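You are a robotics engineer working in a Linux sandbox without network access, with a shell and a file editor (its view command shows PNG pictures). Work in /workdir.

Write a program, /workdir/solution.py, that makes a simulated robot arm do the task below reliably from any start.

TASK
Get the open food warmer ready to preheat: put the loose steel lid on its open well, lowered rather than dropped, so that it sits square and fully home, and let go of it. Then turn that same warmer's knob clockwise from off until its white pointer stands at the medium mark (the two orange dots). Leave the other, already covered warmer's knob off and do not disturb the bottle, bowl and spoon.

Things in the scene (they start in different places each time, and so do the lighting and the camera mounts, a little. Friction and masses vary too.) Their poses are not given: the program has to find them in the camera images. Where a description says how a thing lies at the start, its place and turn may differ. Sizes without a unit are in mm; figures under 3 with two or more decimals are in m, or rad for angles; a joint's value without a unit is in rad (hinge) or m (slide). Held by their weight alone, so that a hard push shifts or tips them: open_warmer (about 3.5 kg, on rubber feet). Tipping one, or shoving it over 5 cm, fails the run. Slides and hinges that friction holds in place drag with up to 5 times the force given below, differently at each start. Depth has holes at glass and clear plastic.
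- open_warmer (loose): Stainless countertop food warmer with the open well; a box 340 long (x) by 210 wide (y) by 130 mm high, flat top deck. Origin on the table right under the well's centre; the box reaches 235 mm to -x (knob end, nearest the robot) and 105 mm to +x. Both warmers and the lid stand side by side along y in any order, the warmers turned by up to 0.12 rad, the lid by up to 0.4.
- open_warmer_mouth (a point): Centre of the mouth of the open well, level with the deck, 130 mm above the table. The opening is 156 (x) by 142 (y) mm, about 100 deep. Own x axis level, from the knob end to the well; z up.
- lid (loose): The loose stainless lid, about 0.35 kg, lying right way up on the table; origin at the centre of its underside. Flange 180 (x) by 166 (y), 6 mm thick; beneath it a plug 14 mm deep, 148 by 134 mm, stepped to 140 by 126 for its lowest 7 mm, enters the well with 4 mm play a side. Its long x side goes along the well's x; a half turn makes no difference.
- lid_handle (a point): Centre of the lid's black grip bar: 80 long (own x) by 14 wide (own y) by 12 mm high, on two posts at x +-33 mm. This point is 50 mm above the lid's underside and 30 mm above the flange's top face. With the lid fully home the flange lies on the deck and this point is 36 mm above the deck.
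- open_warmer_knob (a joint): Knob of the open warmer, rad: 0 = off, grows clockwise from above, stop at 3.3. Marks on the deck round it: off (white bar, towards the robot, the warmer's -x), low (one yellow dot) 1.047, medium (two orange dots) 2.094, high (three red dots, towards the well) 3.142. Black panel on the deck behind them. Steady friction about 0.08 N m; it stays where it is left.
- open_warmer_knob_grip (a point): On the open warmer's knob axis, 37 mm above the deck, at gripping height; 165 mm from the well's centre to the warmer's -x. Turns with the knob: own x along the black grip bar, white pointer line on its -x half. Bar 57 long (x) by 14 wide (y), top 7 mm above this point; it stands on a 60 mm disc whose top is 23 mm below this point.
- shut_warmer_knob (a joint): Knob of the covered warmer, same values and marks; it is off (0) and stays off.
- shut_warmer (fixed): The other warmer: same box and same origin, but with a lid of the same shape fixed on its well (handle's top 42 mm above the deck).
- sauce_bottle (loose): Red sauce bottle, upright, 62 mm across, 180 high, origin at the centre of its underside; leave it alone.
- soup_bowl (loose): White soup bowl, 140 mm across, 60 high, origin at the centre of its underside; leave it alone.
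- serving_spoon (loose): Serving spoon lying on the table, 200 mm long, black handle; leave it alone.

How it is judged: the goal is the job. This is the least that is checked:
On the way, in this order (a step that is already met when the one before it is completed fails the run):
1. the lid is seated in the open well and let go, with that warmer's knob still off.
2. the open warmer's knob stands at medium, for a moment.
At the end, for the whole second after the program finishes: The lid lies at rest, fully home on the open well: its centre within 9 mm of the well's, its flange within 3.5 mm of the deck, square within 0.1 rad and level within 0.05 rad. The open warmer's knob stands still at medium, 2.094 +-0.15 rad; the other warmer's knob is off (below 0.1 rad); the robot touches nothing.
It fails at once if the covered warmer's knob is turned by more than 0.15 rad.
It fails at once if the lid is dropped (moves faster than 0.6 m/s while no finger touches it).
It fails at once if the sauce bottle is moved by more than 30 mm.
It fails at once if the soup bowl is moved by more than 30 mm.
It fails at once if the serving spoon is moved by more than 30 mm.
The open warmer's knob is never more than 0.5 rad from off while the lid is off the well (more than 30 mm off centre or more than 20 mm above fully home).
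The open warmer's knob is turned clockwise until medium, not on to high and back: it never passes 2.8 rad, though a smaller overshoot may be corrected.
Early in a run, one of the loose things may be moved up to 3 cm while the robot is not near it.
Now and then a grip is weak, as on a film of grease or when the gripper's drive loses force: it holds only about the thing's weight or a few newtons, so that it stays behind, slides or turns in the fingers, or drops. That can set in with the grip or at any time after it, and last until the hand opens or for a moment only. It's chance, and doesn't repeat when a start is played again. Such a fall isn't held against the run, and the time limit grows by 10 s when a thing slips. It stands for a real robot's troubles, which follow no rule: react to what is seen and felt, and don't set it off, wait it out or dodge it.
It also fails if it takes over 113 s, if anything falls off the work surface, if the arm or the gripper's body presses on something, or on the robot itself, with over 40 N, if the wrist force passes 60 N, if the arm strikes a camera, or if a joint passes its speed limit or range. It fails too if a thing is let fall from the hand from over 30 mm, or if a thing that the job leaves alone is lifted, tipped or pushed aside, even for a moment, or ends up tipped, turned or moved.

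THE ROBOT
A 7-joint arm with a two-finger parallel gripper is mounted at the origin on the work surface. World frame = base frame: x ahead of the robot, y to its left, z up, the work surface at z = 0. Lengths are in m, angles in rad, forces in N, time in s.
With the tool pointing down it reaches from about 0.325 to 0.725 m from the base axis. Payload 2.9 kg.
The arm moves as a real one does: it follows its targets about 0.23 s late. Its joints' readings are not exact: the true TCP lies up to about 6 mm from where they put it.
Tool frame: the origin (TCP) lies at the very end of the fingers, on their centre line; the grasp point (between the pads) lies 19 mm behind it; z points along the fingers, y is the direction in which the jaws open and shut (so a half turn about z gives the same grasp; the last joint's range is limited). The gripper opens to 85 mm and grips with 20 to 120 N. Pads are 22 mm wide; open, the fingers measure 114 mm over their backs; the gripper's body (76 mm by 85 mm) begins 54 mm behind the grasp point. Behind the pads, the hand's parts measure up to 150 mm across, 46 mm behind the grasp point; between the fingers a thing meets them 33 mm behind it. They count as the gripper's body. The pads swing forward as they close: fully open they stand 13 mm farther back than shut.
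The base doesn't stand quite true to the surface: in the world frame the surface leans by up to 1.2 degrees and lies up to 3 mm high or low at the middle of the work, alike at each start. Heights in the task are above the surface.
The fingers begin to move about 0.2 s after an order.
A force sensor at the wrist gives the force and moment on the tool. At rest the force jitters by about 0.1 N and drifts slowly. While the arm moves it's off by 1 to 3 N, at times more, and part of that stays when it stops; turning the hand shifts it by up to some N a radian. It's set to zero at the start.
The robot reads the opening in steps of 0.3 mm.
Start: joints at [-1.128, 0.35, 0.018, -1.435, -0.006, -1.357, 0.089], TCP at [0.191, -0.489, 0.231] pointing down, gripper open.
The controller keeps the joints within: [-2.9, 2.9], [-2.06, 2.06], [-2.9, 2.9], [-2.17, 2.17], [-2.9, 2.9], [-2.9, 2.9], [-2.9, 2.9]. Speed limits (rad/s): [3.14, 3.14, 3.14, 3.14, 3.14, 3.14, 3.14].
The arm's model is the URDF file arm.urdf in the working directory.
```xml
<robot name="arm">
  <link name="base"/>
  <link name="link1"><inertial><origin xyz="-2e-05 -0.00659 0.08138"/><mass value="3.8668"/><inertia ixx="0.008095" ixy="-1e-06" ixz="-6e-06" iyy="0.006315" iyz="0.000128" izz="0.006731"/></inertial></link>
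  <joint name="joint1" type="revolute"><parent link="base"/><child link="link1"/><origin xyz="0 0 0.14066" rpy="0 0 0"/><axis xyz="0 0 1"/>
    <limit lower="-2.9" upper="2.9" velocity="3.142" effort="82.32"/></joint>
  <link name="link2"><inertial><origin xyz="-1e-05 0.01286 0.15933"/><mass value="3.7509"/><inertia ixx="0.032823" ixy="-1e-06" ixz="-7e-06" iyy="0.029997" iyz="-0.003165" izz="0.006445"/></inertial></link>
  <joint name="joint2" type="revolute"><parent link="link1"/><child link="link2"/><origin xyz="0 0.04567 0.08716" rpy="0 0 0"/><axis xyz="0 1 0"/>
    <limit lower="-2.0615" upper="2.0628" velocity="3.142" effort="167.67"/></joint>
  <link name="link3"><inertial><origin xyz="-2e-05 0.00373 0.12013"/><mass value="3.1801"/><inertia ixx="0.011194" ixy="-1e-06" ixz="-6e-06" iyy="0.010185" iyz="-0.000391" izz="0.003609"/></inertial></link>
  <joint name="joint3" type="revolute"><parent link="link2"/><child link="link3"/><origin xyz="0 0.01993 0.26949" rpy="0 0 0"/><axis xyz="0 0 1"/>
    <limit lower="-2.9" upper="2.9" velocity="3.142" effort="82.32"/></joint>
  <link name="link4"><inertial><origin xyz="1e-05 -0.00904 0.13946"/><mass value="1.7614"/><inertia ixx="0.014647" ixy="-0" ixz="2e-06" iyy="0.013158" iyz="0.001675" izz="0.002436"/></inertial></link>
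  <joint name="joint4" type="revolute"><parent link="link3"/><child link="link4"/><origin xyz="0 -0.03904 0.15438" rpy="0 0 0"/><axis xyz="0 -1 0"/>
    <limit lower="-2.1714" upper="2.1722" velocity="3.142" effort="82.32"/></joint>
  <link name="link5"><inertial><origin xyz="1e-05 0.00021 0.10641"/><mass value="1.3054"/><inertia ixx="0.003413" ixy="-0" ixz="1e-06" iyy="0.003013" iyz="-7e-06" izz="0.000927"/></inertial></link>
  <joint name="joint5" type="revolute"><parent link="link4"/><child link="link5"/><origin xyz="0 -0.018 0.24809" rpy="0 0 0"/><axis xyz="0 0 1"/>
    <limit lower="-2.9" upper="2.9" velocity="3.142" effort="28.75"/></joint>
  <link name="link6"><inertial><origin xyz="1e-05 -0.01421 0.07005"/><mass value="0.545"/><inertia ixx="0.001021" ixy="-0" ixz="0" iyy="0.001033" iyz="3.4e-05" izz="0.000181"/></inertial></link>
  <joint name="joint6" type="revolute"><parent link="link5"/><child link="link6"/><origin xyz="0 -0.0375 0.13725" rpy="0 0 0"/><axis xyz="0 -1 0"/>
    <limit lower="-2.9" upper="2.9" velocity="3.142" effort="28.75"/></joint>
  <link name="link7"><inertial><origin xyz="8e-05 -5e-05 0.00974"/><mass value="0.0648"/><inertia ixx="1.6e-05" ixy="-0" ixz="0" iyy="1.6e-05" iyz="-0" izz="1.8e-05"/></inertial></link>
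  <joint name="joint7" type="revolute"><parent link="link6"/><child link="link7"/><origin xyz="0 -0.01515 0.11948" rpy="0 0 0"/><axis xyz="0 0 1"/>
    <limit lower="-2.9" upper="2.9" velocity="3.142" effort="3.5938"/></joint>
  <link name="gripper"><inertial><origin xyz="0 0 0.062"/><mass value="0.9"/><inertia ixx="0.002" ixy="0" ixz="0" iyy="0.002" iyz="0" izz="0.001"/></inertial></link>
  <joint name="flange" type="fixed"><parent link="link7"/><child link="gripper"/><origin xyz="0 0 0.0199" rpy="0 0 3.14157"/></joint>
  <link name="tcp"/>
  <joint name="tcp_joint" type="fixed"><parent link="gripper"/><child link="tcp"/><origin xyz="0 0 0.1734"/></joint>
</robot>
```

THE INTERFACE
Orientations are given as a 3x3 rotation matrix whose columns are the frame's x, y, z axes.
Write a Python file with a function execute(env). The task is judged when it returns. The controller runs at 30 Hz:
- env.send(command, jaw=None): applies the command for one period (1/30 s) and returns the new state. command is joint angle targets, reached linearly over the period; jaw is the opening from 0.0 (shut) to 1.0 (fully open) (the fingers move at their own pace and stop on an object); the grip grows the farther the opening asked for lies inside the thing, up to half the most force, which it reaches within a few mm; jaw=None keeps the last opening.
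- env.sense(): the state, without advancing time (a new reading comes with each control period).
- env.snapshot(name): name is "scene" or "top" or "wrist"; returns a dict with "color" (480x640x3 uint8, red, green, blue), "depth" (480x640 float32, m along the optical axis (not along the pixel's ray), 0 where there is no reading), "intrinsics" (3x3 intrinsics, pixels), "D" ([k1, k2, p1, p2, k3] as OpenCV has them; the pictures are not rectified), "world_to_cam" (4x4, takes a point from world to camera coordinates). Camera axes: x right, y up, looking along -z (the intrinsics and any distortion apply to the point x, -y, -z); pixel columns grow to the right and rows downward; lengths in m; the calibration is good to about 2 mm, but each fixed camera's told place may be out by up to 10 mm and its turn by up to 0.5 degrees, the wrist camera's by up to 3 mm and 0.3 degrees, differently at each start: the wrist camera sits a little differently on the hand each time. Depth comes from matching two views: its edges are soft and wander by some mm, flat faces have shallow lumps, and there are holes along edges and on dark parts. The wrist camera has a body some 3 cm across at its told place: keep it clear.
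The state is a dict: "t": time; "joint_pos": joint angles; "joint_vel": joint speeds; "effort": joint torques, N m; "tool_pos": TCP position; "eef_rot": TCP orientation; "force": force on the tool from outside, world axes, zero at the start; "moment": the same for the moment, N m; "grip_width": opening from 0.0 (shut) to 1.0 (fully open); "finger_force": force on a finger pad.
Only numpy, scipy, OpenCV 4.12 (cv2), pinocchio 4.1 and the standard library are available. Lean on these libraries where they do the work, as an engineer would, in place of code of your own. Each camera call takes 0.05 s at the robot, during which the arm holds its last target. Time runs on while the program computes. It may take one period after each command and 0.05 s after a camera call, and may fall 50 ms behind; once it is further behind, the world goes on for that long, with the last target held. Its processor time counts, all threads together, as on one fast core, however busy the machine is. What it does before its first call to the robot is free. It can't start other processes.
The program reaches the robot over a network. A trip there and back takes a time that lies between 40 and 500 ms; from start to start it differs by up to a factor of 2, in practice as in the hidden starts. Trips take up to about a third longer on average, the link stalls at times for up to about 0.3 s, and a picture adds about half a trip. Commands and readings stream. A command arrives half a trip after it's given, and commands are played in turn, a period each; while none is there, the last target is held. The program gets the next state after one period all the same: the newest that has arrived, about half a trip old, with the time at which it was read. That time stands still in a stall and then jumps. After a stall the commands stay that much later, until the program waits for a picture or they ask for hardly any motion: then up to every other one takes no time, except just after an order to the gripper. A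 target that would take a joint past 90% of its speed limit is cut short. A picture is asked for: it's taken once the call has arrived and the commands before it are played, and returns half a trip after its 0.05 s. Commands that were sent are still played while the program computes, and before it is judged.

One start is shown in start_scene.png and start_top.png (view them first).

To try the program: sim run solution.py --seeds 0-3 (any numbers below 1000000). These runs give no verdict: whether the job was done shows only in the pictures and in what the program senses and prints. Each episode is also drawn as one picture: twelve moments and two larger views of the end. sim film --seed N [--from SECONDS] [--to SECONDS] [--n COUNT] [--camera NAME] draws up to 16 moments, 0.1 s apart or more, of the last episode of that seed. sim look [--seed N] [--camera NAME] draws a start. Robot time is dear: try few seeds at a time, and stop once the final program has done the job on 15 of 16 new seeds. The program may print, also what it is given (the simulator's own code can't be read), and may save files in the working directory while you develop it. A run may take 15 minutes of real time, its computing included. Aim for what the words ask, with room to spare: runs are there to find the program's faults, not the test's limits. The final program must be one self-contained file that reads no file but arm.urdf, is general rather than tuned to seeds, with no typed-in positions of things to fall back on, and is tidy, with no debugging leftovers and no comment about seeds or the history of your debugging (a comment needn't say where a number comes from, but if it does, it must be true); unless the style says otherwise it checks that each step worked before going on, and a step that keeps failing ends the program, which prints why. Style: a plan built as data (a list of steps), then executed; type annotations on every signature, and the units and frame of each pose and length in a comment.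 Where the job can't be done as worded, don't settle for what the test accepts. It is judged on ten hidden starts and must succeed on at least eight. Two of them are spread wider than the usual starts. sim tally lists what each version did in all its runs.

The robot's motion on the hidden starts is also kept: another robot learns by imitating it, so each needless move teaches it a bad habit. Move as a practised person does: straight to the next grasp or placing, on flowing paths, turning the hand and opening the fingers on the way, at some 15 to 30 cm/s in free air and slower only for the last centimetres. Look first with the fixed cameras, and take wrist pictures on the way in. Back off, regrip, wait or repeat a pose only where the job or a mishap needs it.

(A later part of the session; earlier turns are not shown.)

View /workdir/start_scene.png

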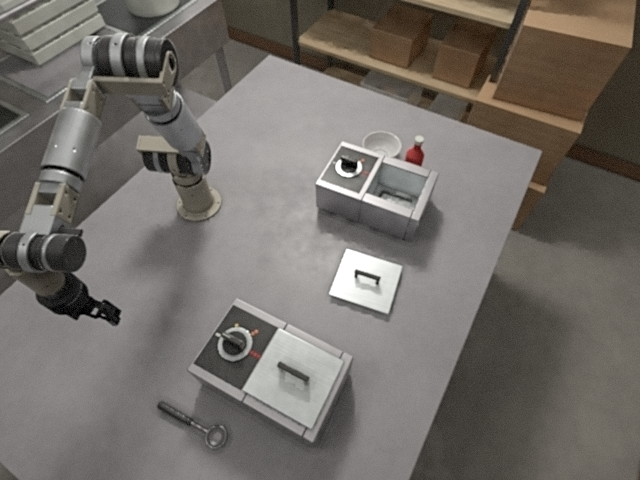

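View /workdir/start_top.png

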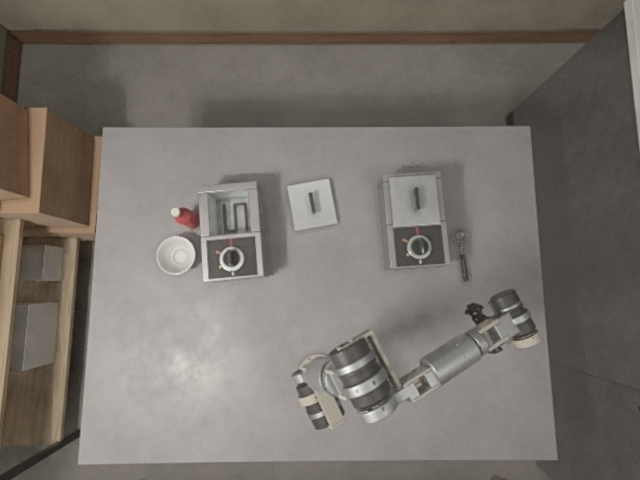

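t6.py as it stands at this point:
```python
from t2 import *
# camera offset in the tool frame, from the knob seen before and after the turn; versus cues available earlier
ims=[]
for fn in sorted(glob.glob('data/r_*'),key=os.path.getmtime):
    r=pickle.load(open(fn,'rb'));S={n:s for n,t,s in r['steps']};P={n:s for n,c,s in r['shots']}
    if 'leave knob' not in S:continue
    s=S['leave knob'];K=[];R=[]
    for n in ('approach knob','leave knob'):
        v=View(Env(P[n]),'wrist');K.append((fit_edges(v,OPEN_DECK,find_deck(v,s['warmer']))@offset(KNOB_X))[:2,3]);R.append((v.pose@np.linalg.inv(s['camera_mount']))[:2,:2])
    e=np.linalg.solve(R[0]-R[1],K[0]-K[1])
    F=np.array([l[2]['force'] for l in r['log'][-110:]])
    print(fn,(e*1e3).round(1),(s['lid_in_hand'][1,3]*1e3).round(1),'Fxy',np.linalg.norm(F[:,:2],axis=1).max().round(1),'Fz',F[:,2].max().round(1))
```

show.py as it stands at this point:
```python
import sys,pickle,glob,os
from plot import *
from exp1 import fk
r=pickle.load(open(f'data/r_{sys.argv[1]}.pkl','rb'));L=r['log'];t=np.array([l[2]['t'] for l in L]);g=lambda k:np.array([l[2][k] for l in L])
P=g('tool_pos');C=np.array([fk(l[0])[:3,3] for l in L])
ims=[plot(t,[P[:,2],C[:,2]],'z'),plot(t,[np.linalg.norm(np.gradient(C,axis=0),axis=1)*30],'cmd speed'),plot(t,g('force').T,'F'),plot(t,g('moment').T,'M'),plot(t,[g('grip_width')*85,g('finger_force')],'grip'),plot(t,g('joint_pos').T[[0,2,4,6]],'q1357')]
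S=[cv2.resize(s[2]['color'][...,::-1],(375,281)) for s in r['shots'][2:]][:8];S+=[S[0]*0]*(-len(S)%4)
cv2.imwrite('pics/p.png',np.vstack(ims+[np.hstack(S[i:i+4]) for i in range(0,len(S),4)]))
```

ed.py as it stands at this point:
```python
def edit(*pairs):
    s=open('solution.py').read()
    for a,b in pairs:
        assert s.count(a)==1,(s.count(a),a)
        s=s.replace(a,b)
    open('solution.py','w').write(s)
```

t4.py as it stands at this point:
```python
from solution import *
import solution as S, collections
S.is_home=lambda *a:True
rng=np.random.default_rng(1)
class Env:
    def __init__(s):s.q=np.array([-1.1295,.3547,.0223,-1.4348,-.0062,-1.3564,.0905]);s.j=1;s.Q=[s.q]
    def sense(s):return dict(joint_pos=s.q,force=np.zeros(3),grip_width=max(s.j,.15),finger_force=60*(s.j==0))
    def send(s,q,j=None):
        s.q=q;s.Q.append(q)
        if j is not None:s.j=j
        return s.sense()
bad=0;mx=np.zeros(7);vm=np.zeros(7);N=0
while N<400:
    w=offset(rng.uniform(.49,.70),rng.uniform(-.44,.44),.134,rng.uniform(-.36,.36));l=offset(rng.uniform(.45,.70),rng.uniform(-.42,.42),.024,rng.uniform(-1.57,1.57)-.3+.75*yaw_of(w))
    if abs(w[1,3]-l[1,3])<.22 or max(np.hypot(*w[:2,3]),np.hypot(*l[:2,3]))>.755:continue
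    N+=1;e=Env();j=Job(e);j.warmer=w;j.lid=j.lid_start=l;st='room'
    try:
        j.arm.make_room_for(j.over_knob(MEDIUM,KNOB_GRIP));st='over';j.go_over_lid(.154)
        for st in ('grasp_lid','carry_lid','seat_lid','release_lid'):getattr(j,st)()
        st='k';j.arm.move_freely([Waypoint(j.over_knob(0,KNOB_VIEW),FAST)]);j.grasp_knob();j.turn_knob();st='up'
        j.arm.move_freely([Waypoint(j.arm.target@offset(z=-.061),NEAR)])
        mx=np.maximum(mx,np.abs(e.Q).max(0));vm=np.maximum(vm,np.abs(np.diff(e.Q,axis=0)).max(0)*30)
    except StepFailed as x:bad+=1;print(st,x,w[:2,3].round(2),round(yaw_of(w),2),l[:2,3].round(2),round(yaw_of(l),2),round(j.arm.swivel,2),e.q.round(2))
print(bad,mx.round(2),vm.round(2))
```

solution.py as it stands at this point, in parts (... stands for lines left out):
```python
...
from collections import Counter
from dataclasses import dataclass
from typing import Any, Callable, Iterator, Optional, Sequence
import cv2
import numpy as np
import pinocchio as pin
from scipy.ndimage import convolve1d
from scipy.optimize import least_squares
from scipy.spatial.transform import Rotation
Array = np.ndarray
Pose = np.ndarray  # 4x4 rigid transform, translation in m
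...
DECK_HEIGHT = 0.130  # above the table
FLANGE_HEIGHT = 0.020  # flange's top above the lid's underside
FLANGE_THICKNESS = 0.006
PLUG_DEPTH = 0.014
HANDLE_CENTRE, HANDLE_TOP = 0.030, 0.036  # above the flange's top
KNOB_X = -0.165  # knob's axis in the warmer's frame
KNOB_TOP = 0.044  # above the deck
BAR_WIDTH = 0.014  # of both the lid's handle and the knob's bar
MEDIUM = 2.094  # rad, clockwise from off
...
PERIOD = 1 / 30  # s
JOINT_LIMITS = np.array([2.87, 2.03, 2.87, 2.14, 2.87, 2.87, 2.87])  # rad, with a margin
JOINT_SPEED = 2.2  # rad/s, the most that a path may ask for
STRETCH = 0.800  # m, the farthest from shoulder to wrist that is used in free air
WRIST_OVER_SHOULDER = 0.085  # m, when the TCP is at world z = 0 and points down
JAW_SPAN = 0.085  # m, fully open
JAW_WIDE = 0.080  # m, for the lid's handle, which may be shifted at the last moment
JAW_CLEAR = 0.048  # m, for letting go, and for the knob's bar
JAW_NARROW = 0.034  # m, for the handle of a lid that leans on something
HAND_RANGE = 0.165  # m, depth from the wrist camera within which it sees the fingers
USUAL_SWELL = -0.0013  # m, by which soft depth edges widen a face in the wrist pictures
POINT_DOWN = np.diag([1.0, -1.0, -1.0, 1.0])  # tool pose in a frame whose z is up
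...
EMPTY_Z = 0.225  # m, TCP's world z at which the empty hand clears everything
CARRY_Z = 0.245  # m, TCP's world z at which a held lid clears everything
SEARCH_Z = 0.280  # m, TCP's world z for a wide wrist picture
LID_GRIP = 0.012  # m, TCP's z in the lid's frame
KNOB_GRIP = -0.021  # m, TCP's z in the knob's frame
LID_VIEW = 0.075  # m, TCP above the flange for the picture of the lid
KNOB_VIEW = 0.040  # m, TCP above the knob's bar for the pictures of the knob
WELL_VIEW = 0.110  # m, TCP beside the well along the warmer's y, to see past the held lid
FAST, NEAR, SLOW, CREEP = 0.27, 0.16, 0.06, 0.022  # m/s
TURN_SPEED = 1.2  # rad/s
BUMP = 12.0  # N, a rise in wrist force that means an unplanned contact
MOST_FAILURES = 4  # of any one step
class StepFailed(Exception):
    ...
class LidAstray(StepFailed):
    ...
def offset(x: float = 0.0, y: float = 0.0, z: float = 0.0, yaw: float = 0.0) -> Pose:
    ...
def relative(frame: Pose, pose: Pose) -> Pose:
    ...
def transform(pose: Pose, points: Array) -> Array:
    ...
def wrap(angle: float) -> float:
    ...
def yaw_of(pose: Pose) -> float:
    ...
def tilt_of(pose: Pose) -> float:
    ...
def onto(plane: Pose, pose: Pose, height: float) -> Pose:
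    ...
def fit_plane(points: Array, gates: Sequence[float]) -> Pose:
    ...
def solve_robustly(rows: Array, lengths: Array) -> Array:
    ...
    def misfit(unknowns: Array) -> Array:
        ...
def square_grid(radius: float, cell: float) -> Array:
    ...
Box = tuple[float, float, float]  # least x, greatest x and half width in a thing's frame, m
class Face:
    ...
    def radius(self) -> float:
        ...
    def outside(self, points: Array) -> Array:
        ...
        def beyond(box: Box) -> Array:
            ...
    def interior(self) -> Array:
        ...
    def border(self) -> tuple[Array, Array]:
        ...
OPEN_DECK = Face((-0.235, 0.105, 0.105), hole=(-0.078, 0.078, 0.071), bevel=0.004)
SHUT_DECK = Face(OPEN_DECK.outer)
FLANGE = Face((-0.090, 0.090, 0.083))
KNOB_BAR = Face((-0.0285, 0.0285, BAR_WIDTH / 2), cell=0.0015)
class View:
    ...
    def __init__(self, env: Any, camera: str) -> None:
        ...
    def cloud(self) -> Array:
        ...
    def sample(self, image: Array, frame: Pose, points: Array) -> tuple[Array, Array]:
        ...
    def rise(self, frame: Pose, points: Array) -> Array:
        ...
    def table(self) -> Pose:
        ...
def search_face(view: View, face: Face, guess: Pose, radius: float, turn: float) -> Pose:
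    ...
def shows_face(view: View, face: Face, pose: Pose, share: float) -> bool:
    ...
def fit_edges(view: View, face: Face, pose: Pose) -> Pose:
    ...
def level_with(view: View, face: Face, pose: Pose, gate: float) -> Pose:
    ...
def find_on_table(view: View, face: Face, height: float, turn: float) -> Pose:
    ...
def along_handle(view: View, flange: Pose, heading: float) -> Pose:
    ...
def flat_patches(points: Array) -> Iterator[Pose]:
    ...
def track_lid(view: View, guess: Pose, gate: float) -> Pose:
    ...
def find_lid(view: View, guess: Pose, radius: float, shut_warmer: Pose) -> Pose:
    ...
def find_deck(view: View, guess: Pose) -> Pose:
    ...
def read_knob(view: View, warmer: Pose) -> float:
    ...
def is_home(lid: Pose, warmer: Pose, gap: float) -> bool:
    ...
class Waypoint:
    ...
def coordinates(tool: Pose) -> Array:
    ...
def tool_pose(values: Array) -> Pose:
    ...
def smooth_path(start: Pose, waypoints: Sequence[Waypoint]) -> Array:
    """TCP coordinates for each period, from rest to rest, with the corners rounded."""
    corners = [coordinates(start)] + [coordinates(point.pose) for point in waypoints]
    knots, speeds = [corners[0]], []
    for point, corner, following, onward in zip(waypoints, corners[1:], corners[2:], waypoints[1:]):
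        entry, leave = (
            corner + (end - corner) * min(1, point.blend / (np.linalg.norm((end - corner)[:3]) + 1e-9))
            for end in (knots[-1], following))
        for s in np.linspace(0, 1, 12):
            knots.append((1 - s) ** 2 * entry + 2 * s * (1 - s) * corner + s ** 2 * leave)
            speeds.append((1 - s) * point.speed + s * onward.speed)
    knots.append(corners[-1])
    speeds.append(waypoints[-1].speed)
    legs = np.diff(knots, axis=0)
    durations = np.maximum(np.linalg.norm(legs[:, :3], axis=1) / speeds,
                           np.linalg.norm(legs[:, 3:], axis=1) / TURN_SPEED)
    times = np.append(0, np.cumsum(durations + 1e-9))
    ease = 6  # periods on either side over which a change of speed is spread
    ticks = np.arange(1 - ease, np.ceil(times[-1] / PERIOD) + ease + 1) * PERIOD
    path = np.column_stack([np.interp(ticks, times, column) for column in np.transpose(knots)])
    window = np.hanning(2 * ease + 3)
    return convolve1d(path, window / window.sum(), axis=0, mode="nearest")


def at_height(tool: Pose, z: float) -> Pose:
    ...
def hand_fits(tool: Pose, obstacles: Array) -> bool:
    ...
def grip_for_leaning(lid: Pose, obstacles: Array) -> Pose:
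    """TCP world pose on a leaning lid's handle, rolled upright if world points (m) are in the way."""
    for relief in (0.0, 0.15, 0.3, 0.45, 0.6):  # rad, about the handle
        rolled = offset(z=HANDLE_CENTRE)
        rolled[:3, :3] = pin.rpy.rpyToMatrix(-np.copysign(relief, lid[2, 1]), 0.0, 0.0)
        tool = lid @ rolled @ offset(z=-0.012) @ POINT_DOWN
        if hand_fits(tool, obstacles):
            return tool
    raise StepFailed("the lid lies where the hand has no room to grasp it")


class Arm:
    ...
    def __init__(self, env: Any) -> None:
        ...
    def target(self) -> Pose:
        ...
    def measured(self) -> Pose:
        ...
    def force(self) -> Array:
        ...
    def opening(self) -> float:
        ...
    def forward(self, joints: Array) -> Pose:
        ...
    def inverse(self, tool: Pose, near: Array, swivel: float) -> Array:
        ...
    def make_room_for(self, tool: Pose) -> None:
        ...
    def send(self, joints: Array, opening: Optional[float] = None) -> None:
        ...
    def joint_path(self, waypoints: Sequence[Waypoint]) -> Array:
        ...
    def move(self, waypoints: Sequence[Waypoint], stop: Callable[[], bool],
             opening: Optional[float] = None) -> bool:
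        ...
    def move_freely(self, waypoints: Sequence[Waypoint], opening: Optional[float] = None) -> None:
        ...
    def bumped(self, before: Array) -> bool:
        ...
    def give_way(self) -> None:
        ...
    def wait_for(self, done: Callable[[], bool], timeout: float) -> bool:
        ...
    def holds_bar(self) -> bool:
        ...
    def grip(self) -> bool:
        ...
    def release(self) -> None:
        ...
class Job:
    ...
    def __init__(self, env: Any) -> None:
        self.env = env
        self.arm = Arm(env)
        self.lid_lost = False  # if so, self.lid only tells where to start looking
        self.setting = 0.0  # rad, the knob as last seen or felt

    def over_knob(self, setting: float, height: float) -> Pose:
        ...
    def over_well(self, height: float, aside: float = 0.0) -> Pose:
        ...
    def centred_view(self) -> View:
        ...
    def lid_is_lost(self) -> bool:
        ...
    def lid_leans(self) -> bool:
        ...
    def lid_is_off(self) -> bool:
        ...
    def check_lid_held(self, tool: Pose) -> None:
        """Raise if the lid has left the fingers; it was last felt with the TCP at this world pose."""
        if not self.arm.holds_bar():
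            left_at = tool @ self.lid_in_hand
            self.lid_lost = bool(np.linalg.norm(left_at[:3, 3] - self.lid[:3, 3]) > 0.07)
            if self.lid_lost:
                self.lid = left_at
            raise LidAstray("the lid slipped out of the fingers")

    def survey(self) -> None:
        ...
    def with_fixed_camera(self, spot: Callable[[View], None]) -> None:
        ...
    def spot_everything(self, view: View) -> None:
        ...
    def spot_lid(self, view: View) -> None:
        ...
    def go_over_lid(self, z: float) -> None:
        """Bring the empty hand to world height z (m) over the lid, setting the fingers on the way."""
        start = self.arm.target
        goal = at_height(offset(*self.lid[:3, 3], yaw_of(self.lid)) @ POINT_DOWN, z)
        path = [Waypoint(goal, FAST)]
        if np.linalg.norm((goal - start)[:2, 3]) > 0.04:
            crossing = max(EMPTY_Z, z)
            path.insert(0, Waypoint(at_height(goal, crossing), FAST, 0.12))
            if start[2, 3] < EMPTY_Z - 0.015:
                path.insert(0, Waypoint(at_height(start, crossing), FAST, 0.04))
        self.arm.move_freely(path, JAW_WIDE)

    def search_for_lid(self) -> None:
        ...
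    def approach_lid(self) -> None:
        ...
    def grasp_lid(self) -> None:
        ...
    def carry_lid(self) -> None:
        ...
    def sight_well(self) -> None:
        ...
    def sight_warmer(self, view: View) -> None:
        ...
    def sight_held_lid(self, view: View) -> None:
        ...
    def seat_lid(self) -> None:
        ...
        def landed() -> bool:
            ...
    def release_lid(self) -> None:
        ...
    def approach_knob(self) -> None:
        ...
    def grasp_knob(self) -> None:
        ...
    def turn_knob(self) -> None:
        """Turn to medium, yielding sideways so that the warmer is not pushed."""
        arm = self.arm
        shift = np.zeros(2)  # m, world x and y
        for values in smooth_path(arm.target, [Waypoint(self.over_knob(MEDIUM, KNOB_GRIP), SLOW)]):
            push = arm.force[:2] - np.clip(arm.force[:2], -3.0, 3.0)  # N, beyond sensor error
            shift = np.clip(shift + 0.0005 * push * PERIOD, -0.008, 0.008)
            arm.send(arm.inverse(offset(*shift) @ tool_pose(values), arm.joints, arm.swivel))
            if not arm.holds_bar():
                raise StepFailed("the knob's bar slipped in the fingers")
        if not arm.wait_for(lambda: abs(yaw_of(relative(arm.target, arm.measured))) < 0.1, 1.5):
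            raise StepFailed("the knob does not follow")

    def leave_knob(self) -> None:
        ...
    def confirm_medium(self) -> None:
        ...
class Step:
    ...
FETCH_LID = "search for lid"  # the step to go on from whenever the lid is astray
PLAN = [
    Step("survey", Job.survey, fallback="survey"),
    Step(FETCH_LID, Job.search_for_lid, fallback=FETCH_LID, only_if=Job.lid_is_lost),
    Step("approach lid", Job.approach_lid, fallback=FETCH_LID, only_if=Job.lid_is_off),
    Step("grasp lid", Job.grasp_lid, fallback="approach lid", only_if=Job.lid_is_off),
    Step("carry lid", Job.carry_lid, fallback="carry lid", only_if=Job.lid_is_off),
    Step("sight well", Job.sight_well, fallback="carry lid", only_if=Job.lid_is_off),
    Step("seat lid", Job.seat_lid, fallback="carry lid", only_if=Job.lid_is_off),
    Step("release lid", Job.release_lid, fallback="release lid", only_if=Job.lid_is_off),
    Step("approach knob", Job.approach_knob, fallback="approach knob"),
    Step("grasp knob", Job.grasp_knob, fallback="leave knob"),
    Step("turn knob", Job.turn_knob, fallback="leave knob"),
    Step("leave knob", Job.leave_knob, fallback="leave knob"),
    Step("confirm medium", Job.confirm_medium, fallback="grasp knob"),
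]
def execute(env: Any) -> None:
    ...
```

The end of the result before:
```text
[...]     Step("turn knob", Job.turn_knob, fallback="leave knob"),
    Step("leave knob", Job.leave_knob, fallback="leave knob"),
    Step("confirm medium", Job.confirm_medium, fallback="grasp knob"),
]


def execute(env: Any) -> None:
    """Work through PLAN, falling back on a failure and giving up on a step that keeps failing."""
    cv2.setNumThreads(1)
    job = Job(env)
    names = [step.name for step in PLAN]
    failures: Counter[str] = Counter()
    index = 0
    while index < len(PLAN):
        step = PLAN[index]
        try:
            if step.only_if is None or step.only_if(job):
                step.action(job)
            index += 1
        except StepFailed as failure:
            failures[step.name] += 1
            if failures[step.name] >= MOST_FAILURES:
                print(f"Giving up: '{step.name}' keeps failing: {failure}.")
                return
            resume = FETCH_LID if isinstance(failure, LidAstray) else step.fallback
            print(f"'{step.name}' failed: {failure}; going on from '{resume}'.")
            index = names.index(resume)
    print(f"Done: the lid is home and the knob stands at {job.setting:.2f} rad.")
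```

```bash
cd /workdir; python3 t6.py | tail -3; python3 show.py 96828190
```

View /workdir/pics/p.png

```text
data/r_100783277.pkl [-0.3 -3.7] -3.6 Fxy 4.2 Fz 16.3
data/r_96828190.pkl [ 2.1 -1.1] -1.2 Fxy 11.8 Fz 24.5
data/r_102201522.pkl [-2.1 -1.2] -1.1 Fxy 7.1 Fz 8.8
```

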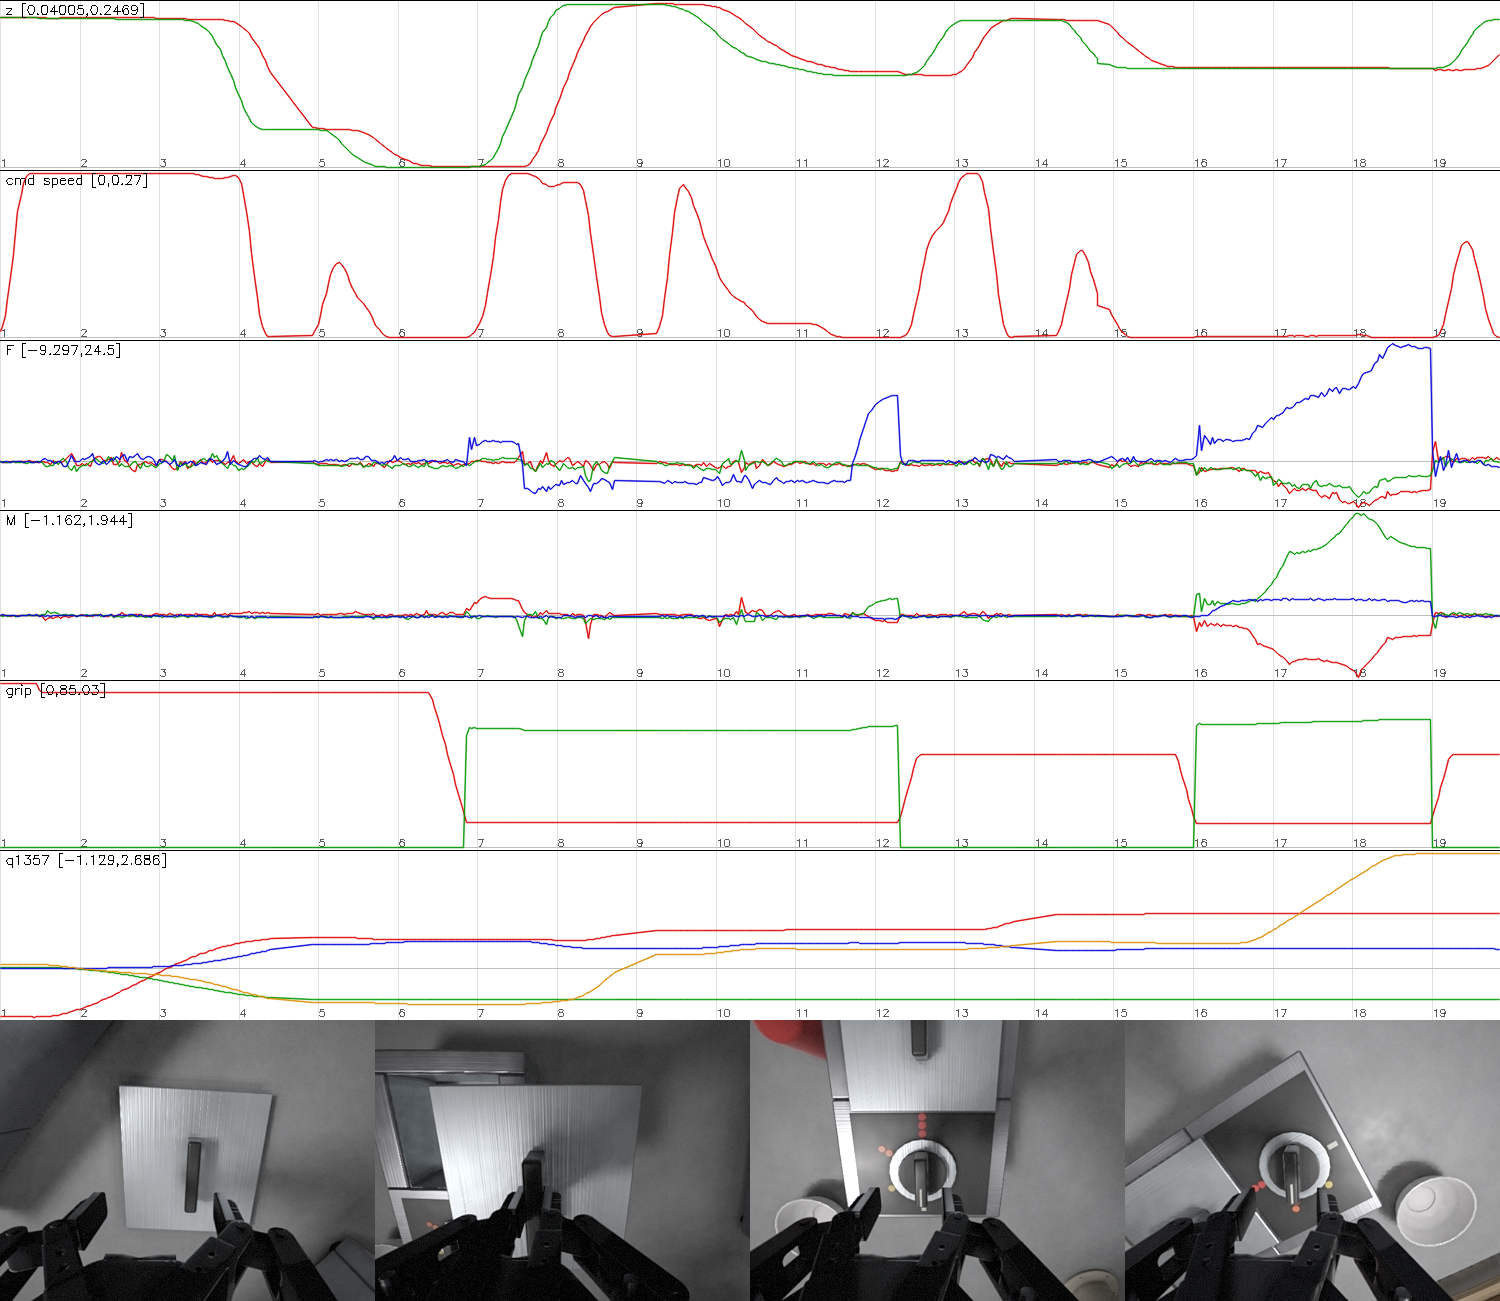

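```bash
cd /workdir; python3 - <<'E'
from ed import edit
edit(
('yielding sideways so that the warmer is not pushed.','yielding to the knob so that the warmer is not pushed.'),
('''        shift = np.zeros(2)  # m, world x and y
''','''        shift = np.zeros(2)  # m, world x and y; drifts with the force until that is gone
        lift = 0.0  # m, world z; acts as a spring, so that it never builds up a pull on the knob
'''),
('''            arm.send(arm.inverse(offset(*shift) @''','''            lift += 0.15 * (0.0001 * arm.force[2] - lift)
            arm.send(arm.inverse(offset(*shift, lift) @'''),
('''        entry, leave = (
            corner + (end - corner) * min(1, point.blend / (np.linalg.norm((end - corner)[:3]) + 1e-9))
            for end in (knots[-1], following))
''','''        entry, leave = (corner + leg * min(1, point.blend / (np.linalg.norm(leg[:3]) + 1e-9))
                        for leg in (knots[-1] - corner, following - corner))
'''),
("rolled upright if world points (m) are in the way.","rolled upright to clear world points (m)."),
("it was last felt with the TCP at this world pose.","the TCP's world pose tells about where."),
("over the lid, setting the fingers on the way.","over the lid, opening it on the way."),
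("the knob as last seen or felt","the knob as last seen"),
)
E
awk 'length>100{print FNR": "length}' solution.py; cat solution.py tail.py > dev.py; sim run dev.py --seeds 17 | grep "knob\|peaks"; python3 t6.py | tail -1; python3 t4.py
```

```text
  peaks (forces smoothed over 0.04 s; joint_speed as a share of its limit): {'wrist_N': 21.15, 'joint_speed': 0.5}
     18.6 approach knob  F= 3.3 w=47.9 ff=0 k=-0.002 [ 0.5613  0.3834  0.142  -0.0344  0.0104]
     20.3 grasp knob     F= 2.3 w=12.3 ff=63 k=-0.002
     22.8 turn knob      F=20.9 w=12.3 ff=66 k=-0.002
     24.7 leave knob     F=21.3 w=47.9 ff=0 k=2.082
    Done: the lid is home and the knob stands at 2.08 rad.
data/r_96828190.pkl [ 2.  -0.8] -1.1 Fxy 11.9 Fz 20.2
0 [1.53 1.48 1.63 2.08 1.49 1.88 2.81] [1.45 0.94 1.15 1.39 1.01 0.72 1.7 ]
```

```bash
cd /workdir; python3 -c "
import pickle;r=pickle.load(open('data/r_96828190.pkl','rb'));print([(n,round(t,1)) for n,t,s in r['steps']])
print([(round(l[2]['t'],1),round(l[2]['tool_pos'][2],3).item(),round(l[2]['grip_width']*85),round(l[2]['finger_force'])) for l in r['log'][150:220:4]])"; sim run solution.py --seeds 100-107
```

```text
[('survey', 0.9), ('approach lid', 4.8), ('grasp lid', 6.8), ('carry lid', 7.8), ('approach lid', 9.2), ('grasp lid', 11.2), ('carry lid', 13.0), ('sight well', 13.5), ('seat lid', 16.1), ('release lid', 16.7), ('approach knob', 18.6), ('grasp knob', 20.3), ('turn knob', 22.8), ('leave knob', 24.7), ('confirm medium', 24.7)]
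[(6.4, 0.041, 67, 0), (6.6, 0.04, 48, 0), (6.7, 0.04, 27, 0), (6.8, 0.04, 13, 62), (7.0, 0.04, 13, 62), (7.1, 0.04, 13, 26), (7.2, 0.04, 14, 24), (7.4, 0.04, 14, 24), (7.5, 0.04, 14, 23), (7.6, 0.049, 13, 18), (7.8, 0.077, 2, 0), (7.9, 0.109, 0, 0), (8.0, 0.141, 0, 0), (8.2, 0.177, 0, 0), (8.3, 0.199, 0, 0), (8.4, 0.204, 13, 0), (8.6, 0.199, 33, 0), (9.2, 0.107, 80, 0)]
seed 100: ran (19.69 s, 0.11 s of it while the program computed)
  peaks (forces smoothed over 0.04 s; joint_speed as a share of its limit): {'wrist_N': 11.31, 'joint_speed': 0.39}
  printed:
    Done: the lid is home and the knob stands at 2.08 rad.
seed 101: ran (21.75 s, 0.11 s of it while the program computed)
  peaks (forces smoothed over 0.04 s; joint_speed as a share of its limit): {'wrist_N': 13.31, 'joint_speed': 0.39}
  printed:
    Done: the lid is home and the knob stands at 2.07 rad.
seed 102: ran (20.8 s, 0.12 s of it while the program computed)
  peaks (forces smoothed over 0.04 s; joint_speed as a share of its limit): {'wrist_N': 14.86, 'joint_speed': 0.39}
  printed:
    Done: the lid is home and the knob stands at 2.07 rad.
seed 103: ran (21.61 s, 0.11 s of it while the program computed)
  peaks (forces smoothed over 0.04 s; joint_speed as a share of its limit): {'wrist_N': 12.06, 'joint_speed': 0.48}
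  printed:
    Done: the lid is home and the knob stands at 2.09 rad.
seed 104: ran (21.81 s, 0.11 s of it while the program computed)
  peaks (forces smoothed over 0.04 s; joint_speed as a share of its limit): {'wrist_N': 17.62, 'joint_speed': 0.39}
  printed:
    Done: the lid is home and the knob stands at 2.07 rad.
seed 105: ran (19.8 s, 0.16 s of it while the program computed)
  peaks (forces smoothed over 0.04 s; joint_speed as a share of its limit): {'wrist_N': 15.87, 'joint_speed': 0.48}
  printed:
    Done: the lid is home and the knob stands at 2.06 rad.
seed 106: ran (22.6 s, 0.08 s of it while the program computed)
  peaks (forces smoothed over 0.04 s; joint_speed as a share of its limit): {'wrist_N': 12.68, 'joint_speed': 0.48}
  printed:
    Done: the lid is home and the knob stands at 2.06 rad.
seed 107: ran (21.28 s, 0.11 s of it while the program computed)
  peaks (forces smoothed over 0.04 s; joint_speed as a share of its limit): {'wrist_N': 13.43, 'joint_speed': 0.42}
  printed:
    Done: the lid is home and the knob stands at 2.06 rad.
seed 100 drawn, picture: /workdir/pics/film_40_100.png
seed 101 drawn, picture: /workdir/pics/film_40_101.png
seed 102 drawn, picture: /workdir/pics/film_40_102.png
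seed 103 drawn, picture: /workdir/pics/film_40_103.png
seed 104 drawn, picture: /workdir/pics/film_40_104.png
seed 105 drawn, picture: /workdir/pics/film_40_105.png
seed 106 drawn, picture: /workdir/pics/film_40_106.png
seed 107 drawn, picture: /workdir/pics/film_40_107.png
8 run
```

```bash
cd /workdir; sim run solution.py --seeds 108-115 | grep -v drawn; python3 - <<'E'
import cv2,glob,numpy as np
T=[]
for s in range(100,116):
    im=cv2.imread(glob.glob(f'pics/film_*_{s}.png')[0]);a=cv2.resize(im[725:1075,60:450],(245,220));b=cv2.resize(im[790:1000,700:1090],(408,220));t=np.hstack([a,b]);cv2.putText(t,str(s),(4,18),0,.6,(0,255,255),2);T.append(t)
T+=[T[0]*0]*2
cv2.imwrite('pics/ends.png',np.vstack([np.hstack(T[i:i+3]) for i in range(0,18,3)]))
E
sim tally | tail -15
```

View /workdir/pics/ends.png

```text
seed 108: ran (23.1 s, 0.1 s of it while the program computed)
  peaks (forces smoothed over 0.04 s; joint_speed as a share of its limit): {'wrist_N': 10.5, 'joint_speed': 0.46}
  printed:
    Done: the lid is home and the knob stands at 2.09 rad.
seed 109: ran (20.67 s, 0.11 s of it while the program computed)
  peaks (forces smoothed over 0.04 s; joint_speed as a share of its limit): {'wrist_N': 12.46, 'joint_speed': 0.39}
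  printed:
    Done: the lid is home and the knob stands at 2.08 rad.
seed 110: ran (24.16 s, 0.13 s of it while the program computed)
  peaks (forces smoothed over 0.04 s; joint_speed as a share of its limit): {'wrist_N': 10.54, 'joint_speed': 0.6}
  printed:
    'carry lid' failed: the lid slipped out of the fingers; going on from 'search for lid'.
    Done: the lid is home and the knob stands at 2.06 rad.
seed 111: ran (20.57 s, 0.11 s of it while the program computed)
  peaks (forces smoothed over 0.04 s; joint_speed as a share of its limit): {'wrist_N': 19.4, 'joint_speed': 0.39}
  printed:
    Done: the lid is home and the knob stands at 2.09 rad.
seed 112: ran (20.48 s, 0.13 s of it while the program computed)
  peaks (forces smoothed over 0.04 s; joint_speed as a share of its limit): {'wrist_N': 18.41, 'joint_speed': 0.39}
  printed:
    Done: the lid is home and the knob stands at 2.07 rad.
seed 113: ran (20.3 s, 0.1 s of it while the program computed)
  peaks (forces smoothed over 0.04 s; joint_speed as a share of its limit): {'wrist_N': 23.81, 'joint_speed': 0.39}
  printed:
    Done: the lid is home and the knob stands at 2.08 rad.
seed 114: ran (19.19 s, 0.11 s of it while the program computed)
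  peaks (forces smoothed over 0.04 s; joint_speed as a share of its limit): {'wrist_N': 13.54, 'joint_speed': 0.39}
  printed:
    Done: the lid is home and the knob stands at 2.07 rad.
seed 115: ran (22.27 s, 0.1 s of it while the program computed)
  peaks (forces smoothed over 0.04 s; joint_speed as a share of its limit): {'wrist_N': 15.01, 'joint_speed': 0.39}
  printed:
    Done: the lid is home and the knob stands at 2.08 rad.
8 run
versions 1-2: 9 runs
version 3, dev.py: 3 runs, on seeds 0-2; peak wrist force 21 N, highest fall 0 mm, largest shift of a thing to be left alone 0 mm
version 4, dev.py: 8 runs, on seeds 2-9; peak wrist force 17 N, highest fall 0 mm, largest shift of a thing to be left alone 0 mm
version 5, devd.py: 1 runs, on seeds 10; peak wrist force 14 N, highest fall 46 mm, largest shift of a thing to be left alone 0 mm
version 6, devd.py: 2 runs, on seeds 4,11; peak wrist force 61 N, highest fall 79 mm, largest shift of a thing to be left alone 0 mm
version 7, devd.py: 1 runs, on seeds 12; peak wrist force 7 N, highest fall 53 mm, largest shift of a thing to be left alone 0 mm
version 8, devd.py: 1 runs, on seeds 13; peak wrist force 62 N, highest fall 42 mm, largest shift of a thing to be left alone 0 mm
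version 9, devd.py: 1 runs, on seeds 14; peak wrist force 42 N, highest fall 12 mm, largest shift of a thing to be left alone 0 mm
version 10, devd.py: 1 runs, on seeds 13; peak wrist force 7 N, highest fall 50 mm, largest shift of a thing to be left alone 0 mm
version 11, devd.py: 1 runs, on seeds 15; peak wrist force 30 N, highest fall 32 mm, largest shift of a thing to be left alone 0 mm
version 12, dev.py: 3 runs, on seeds 15-17; peak wrist force 25 N, highest fall 0 mm, largest shift of a thing to be left alone 0 mm
version 13, dev.py: 1 runs, on seeds 17; peak wrist force 21 N, highest fall 0 mm, largest shift of a thing to be left alone 0 mm
version 14, solution.py as it stands: 16 runs, on seeds 100-115; peak wrist force 24 N, highest fall 0 mm, largest shift of a thing to be left alone 0 mm
```

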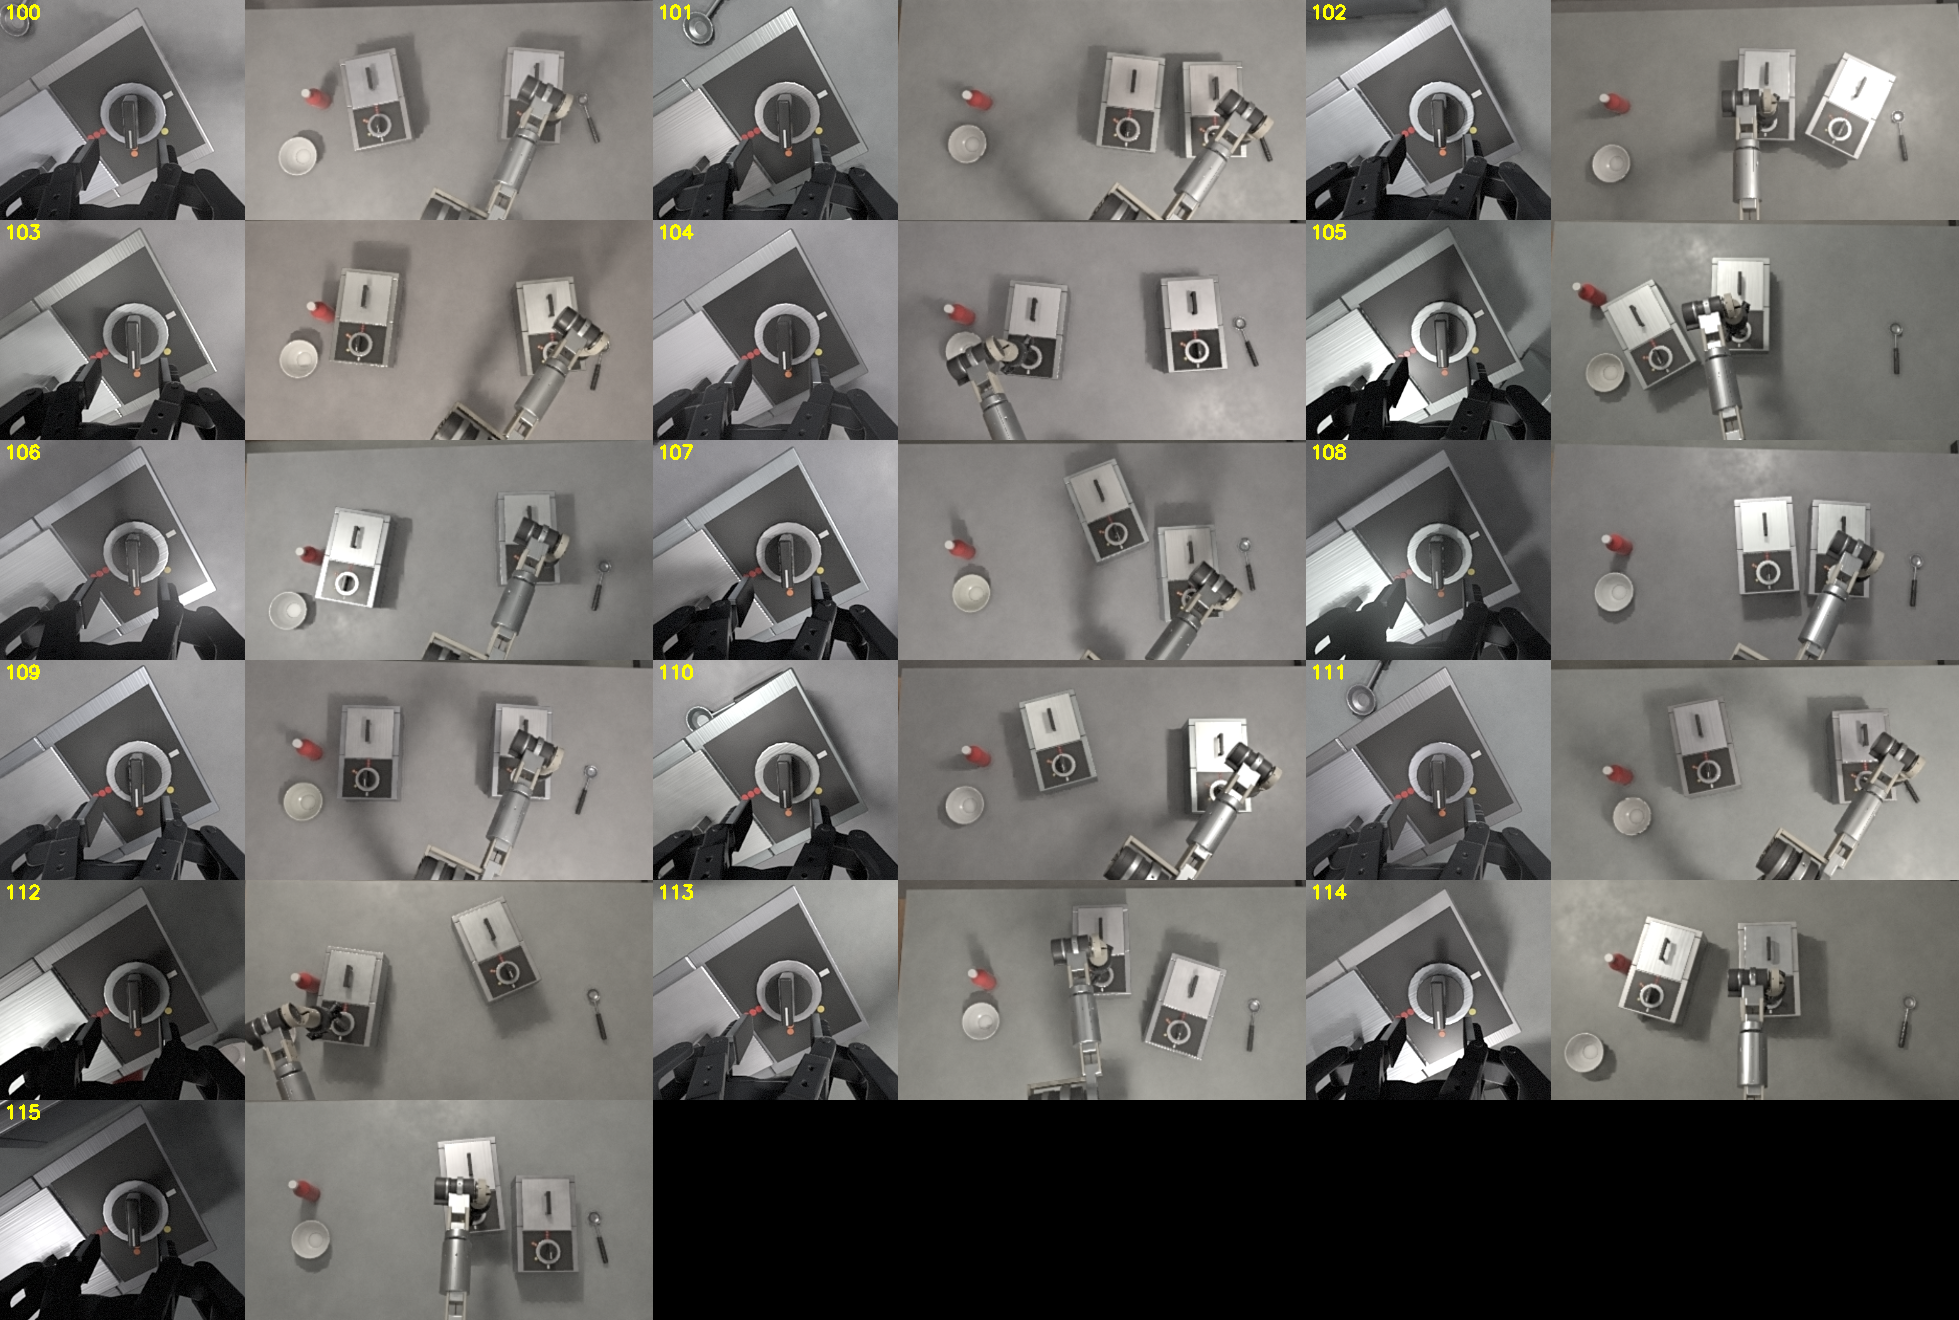

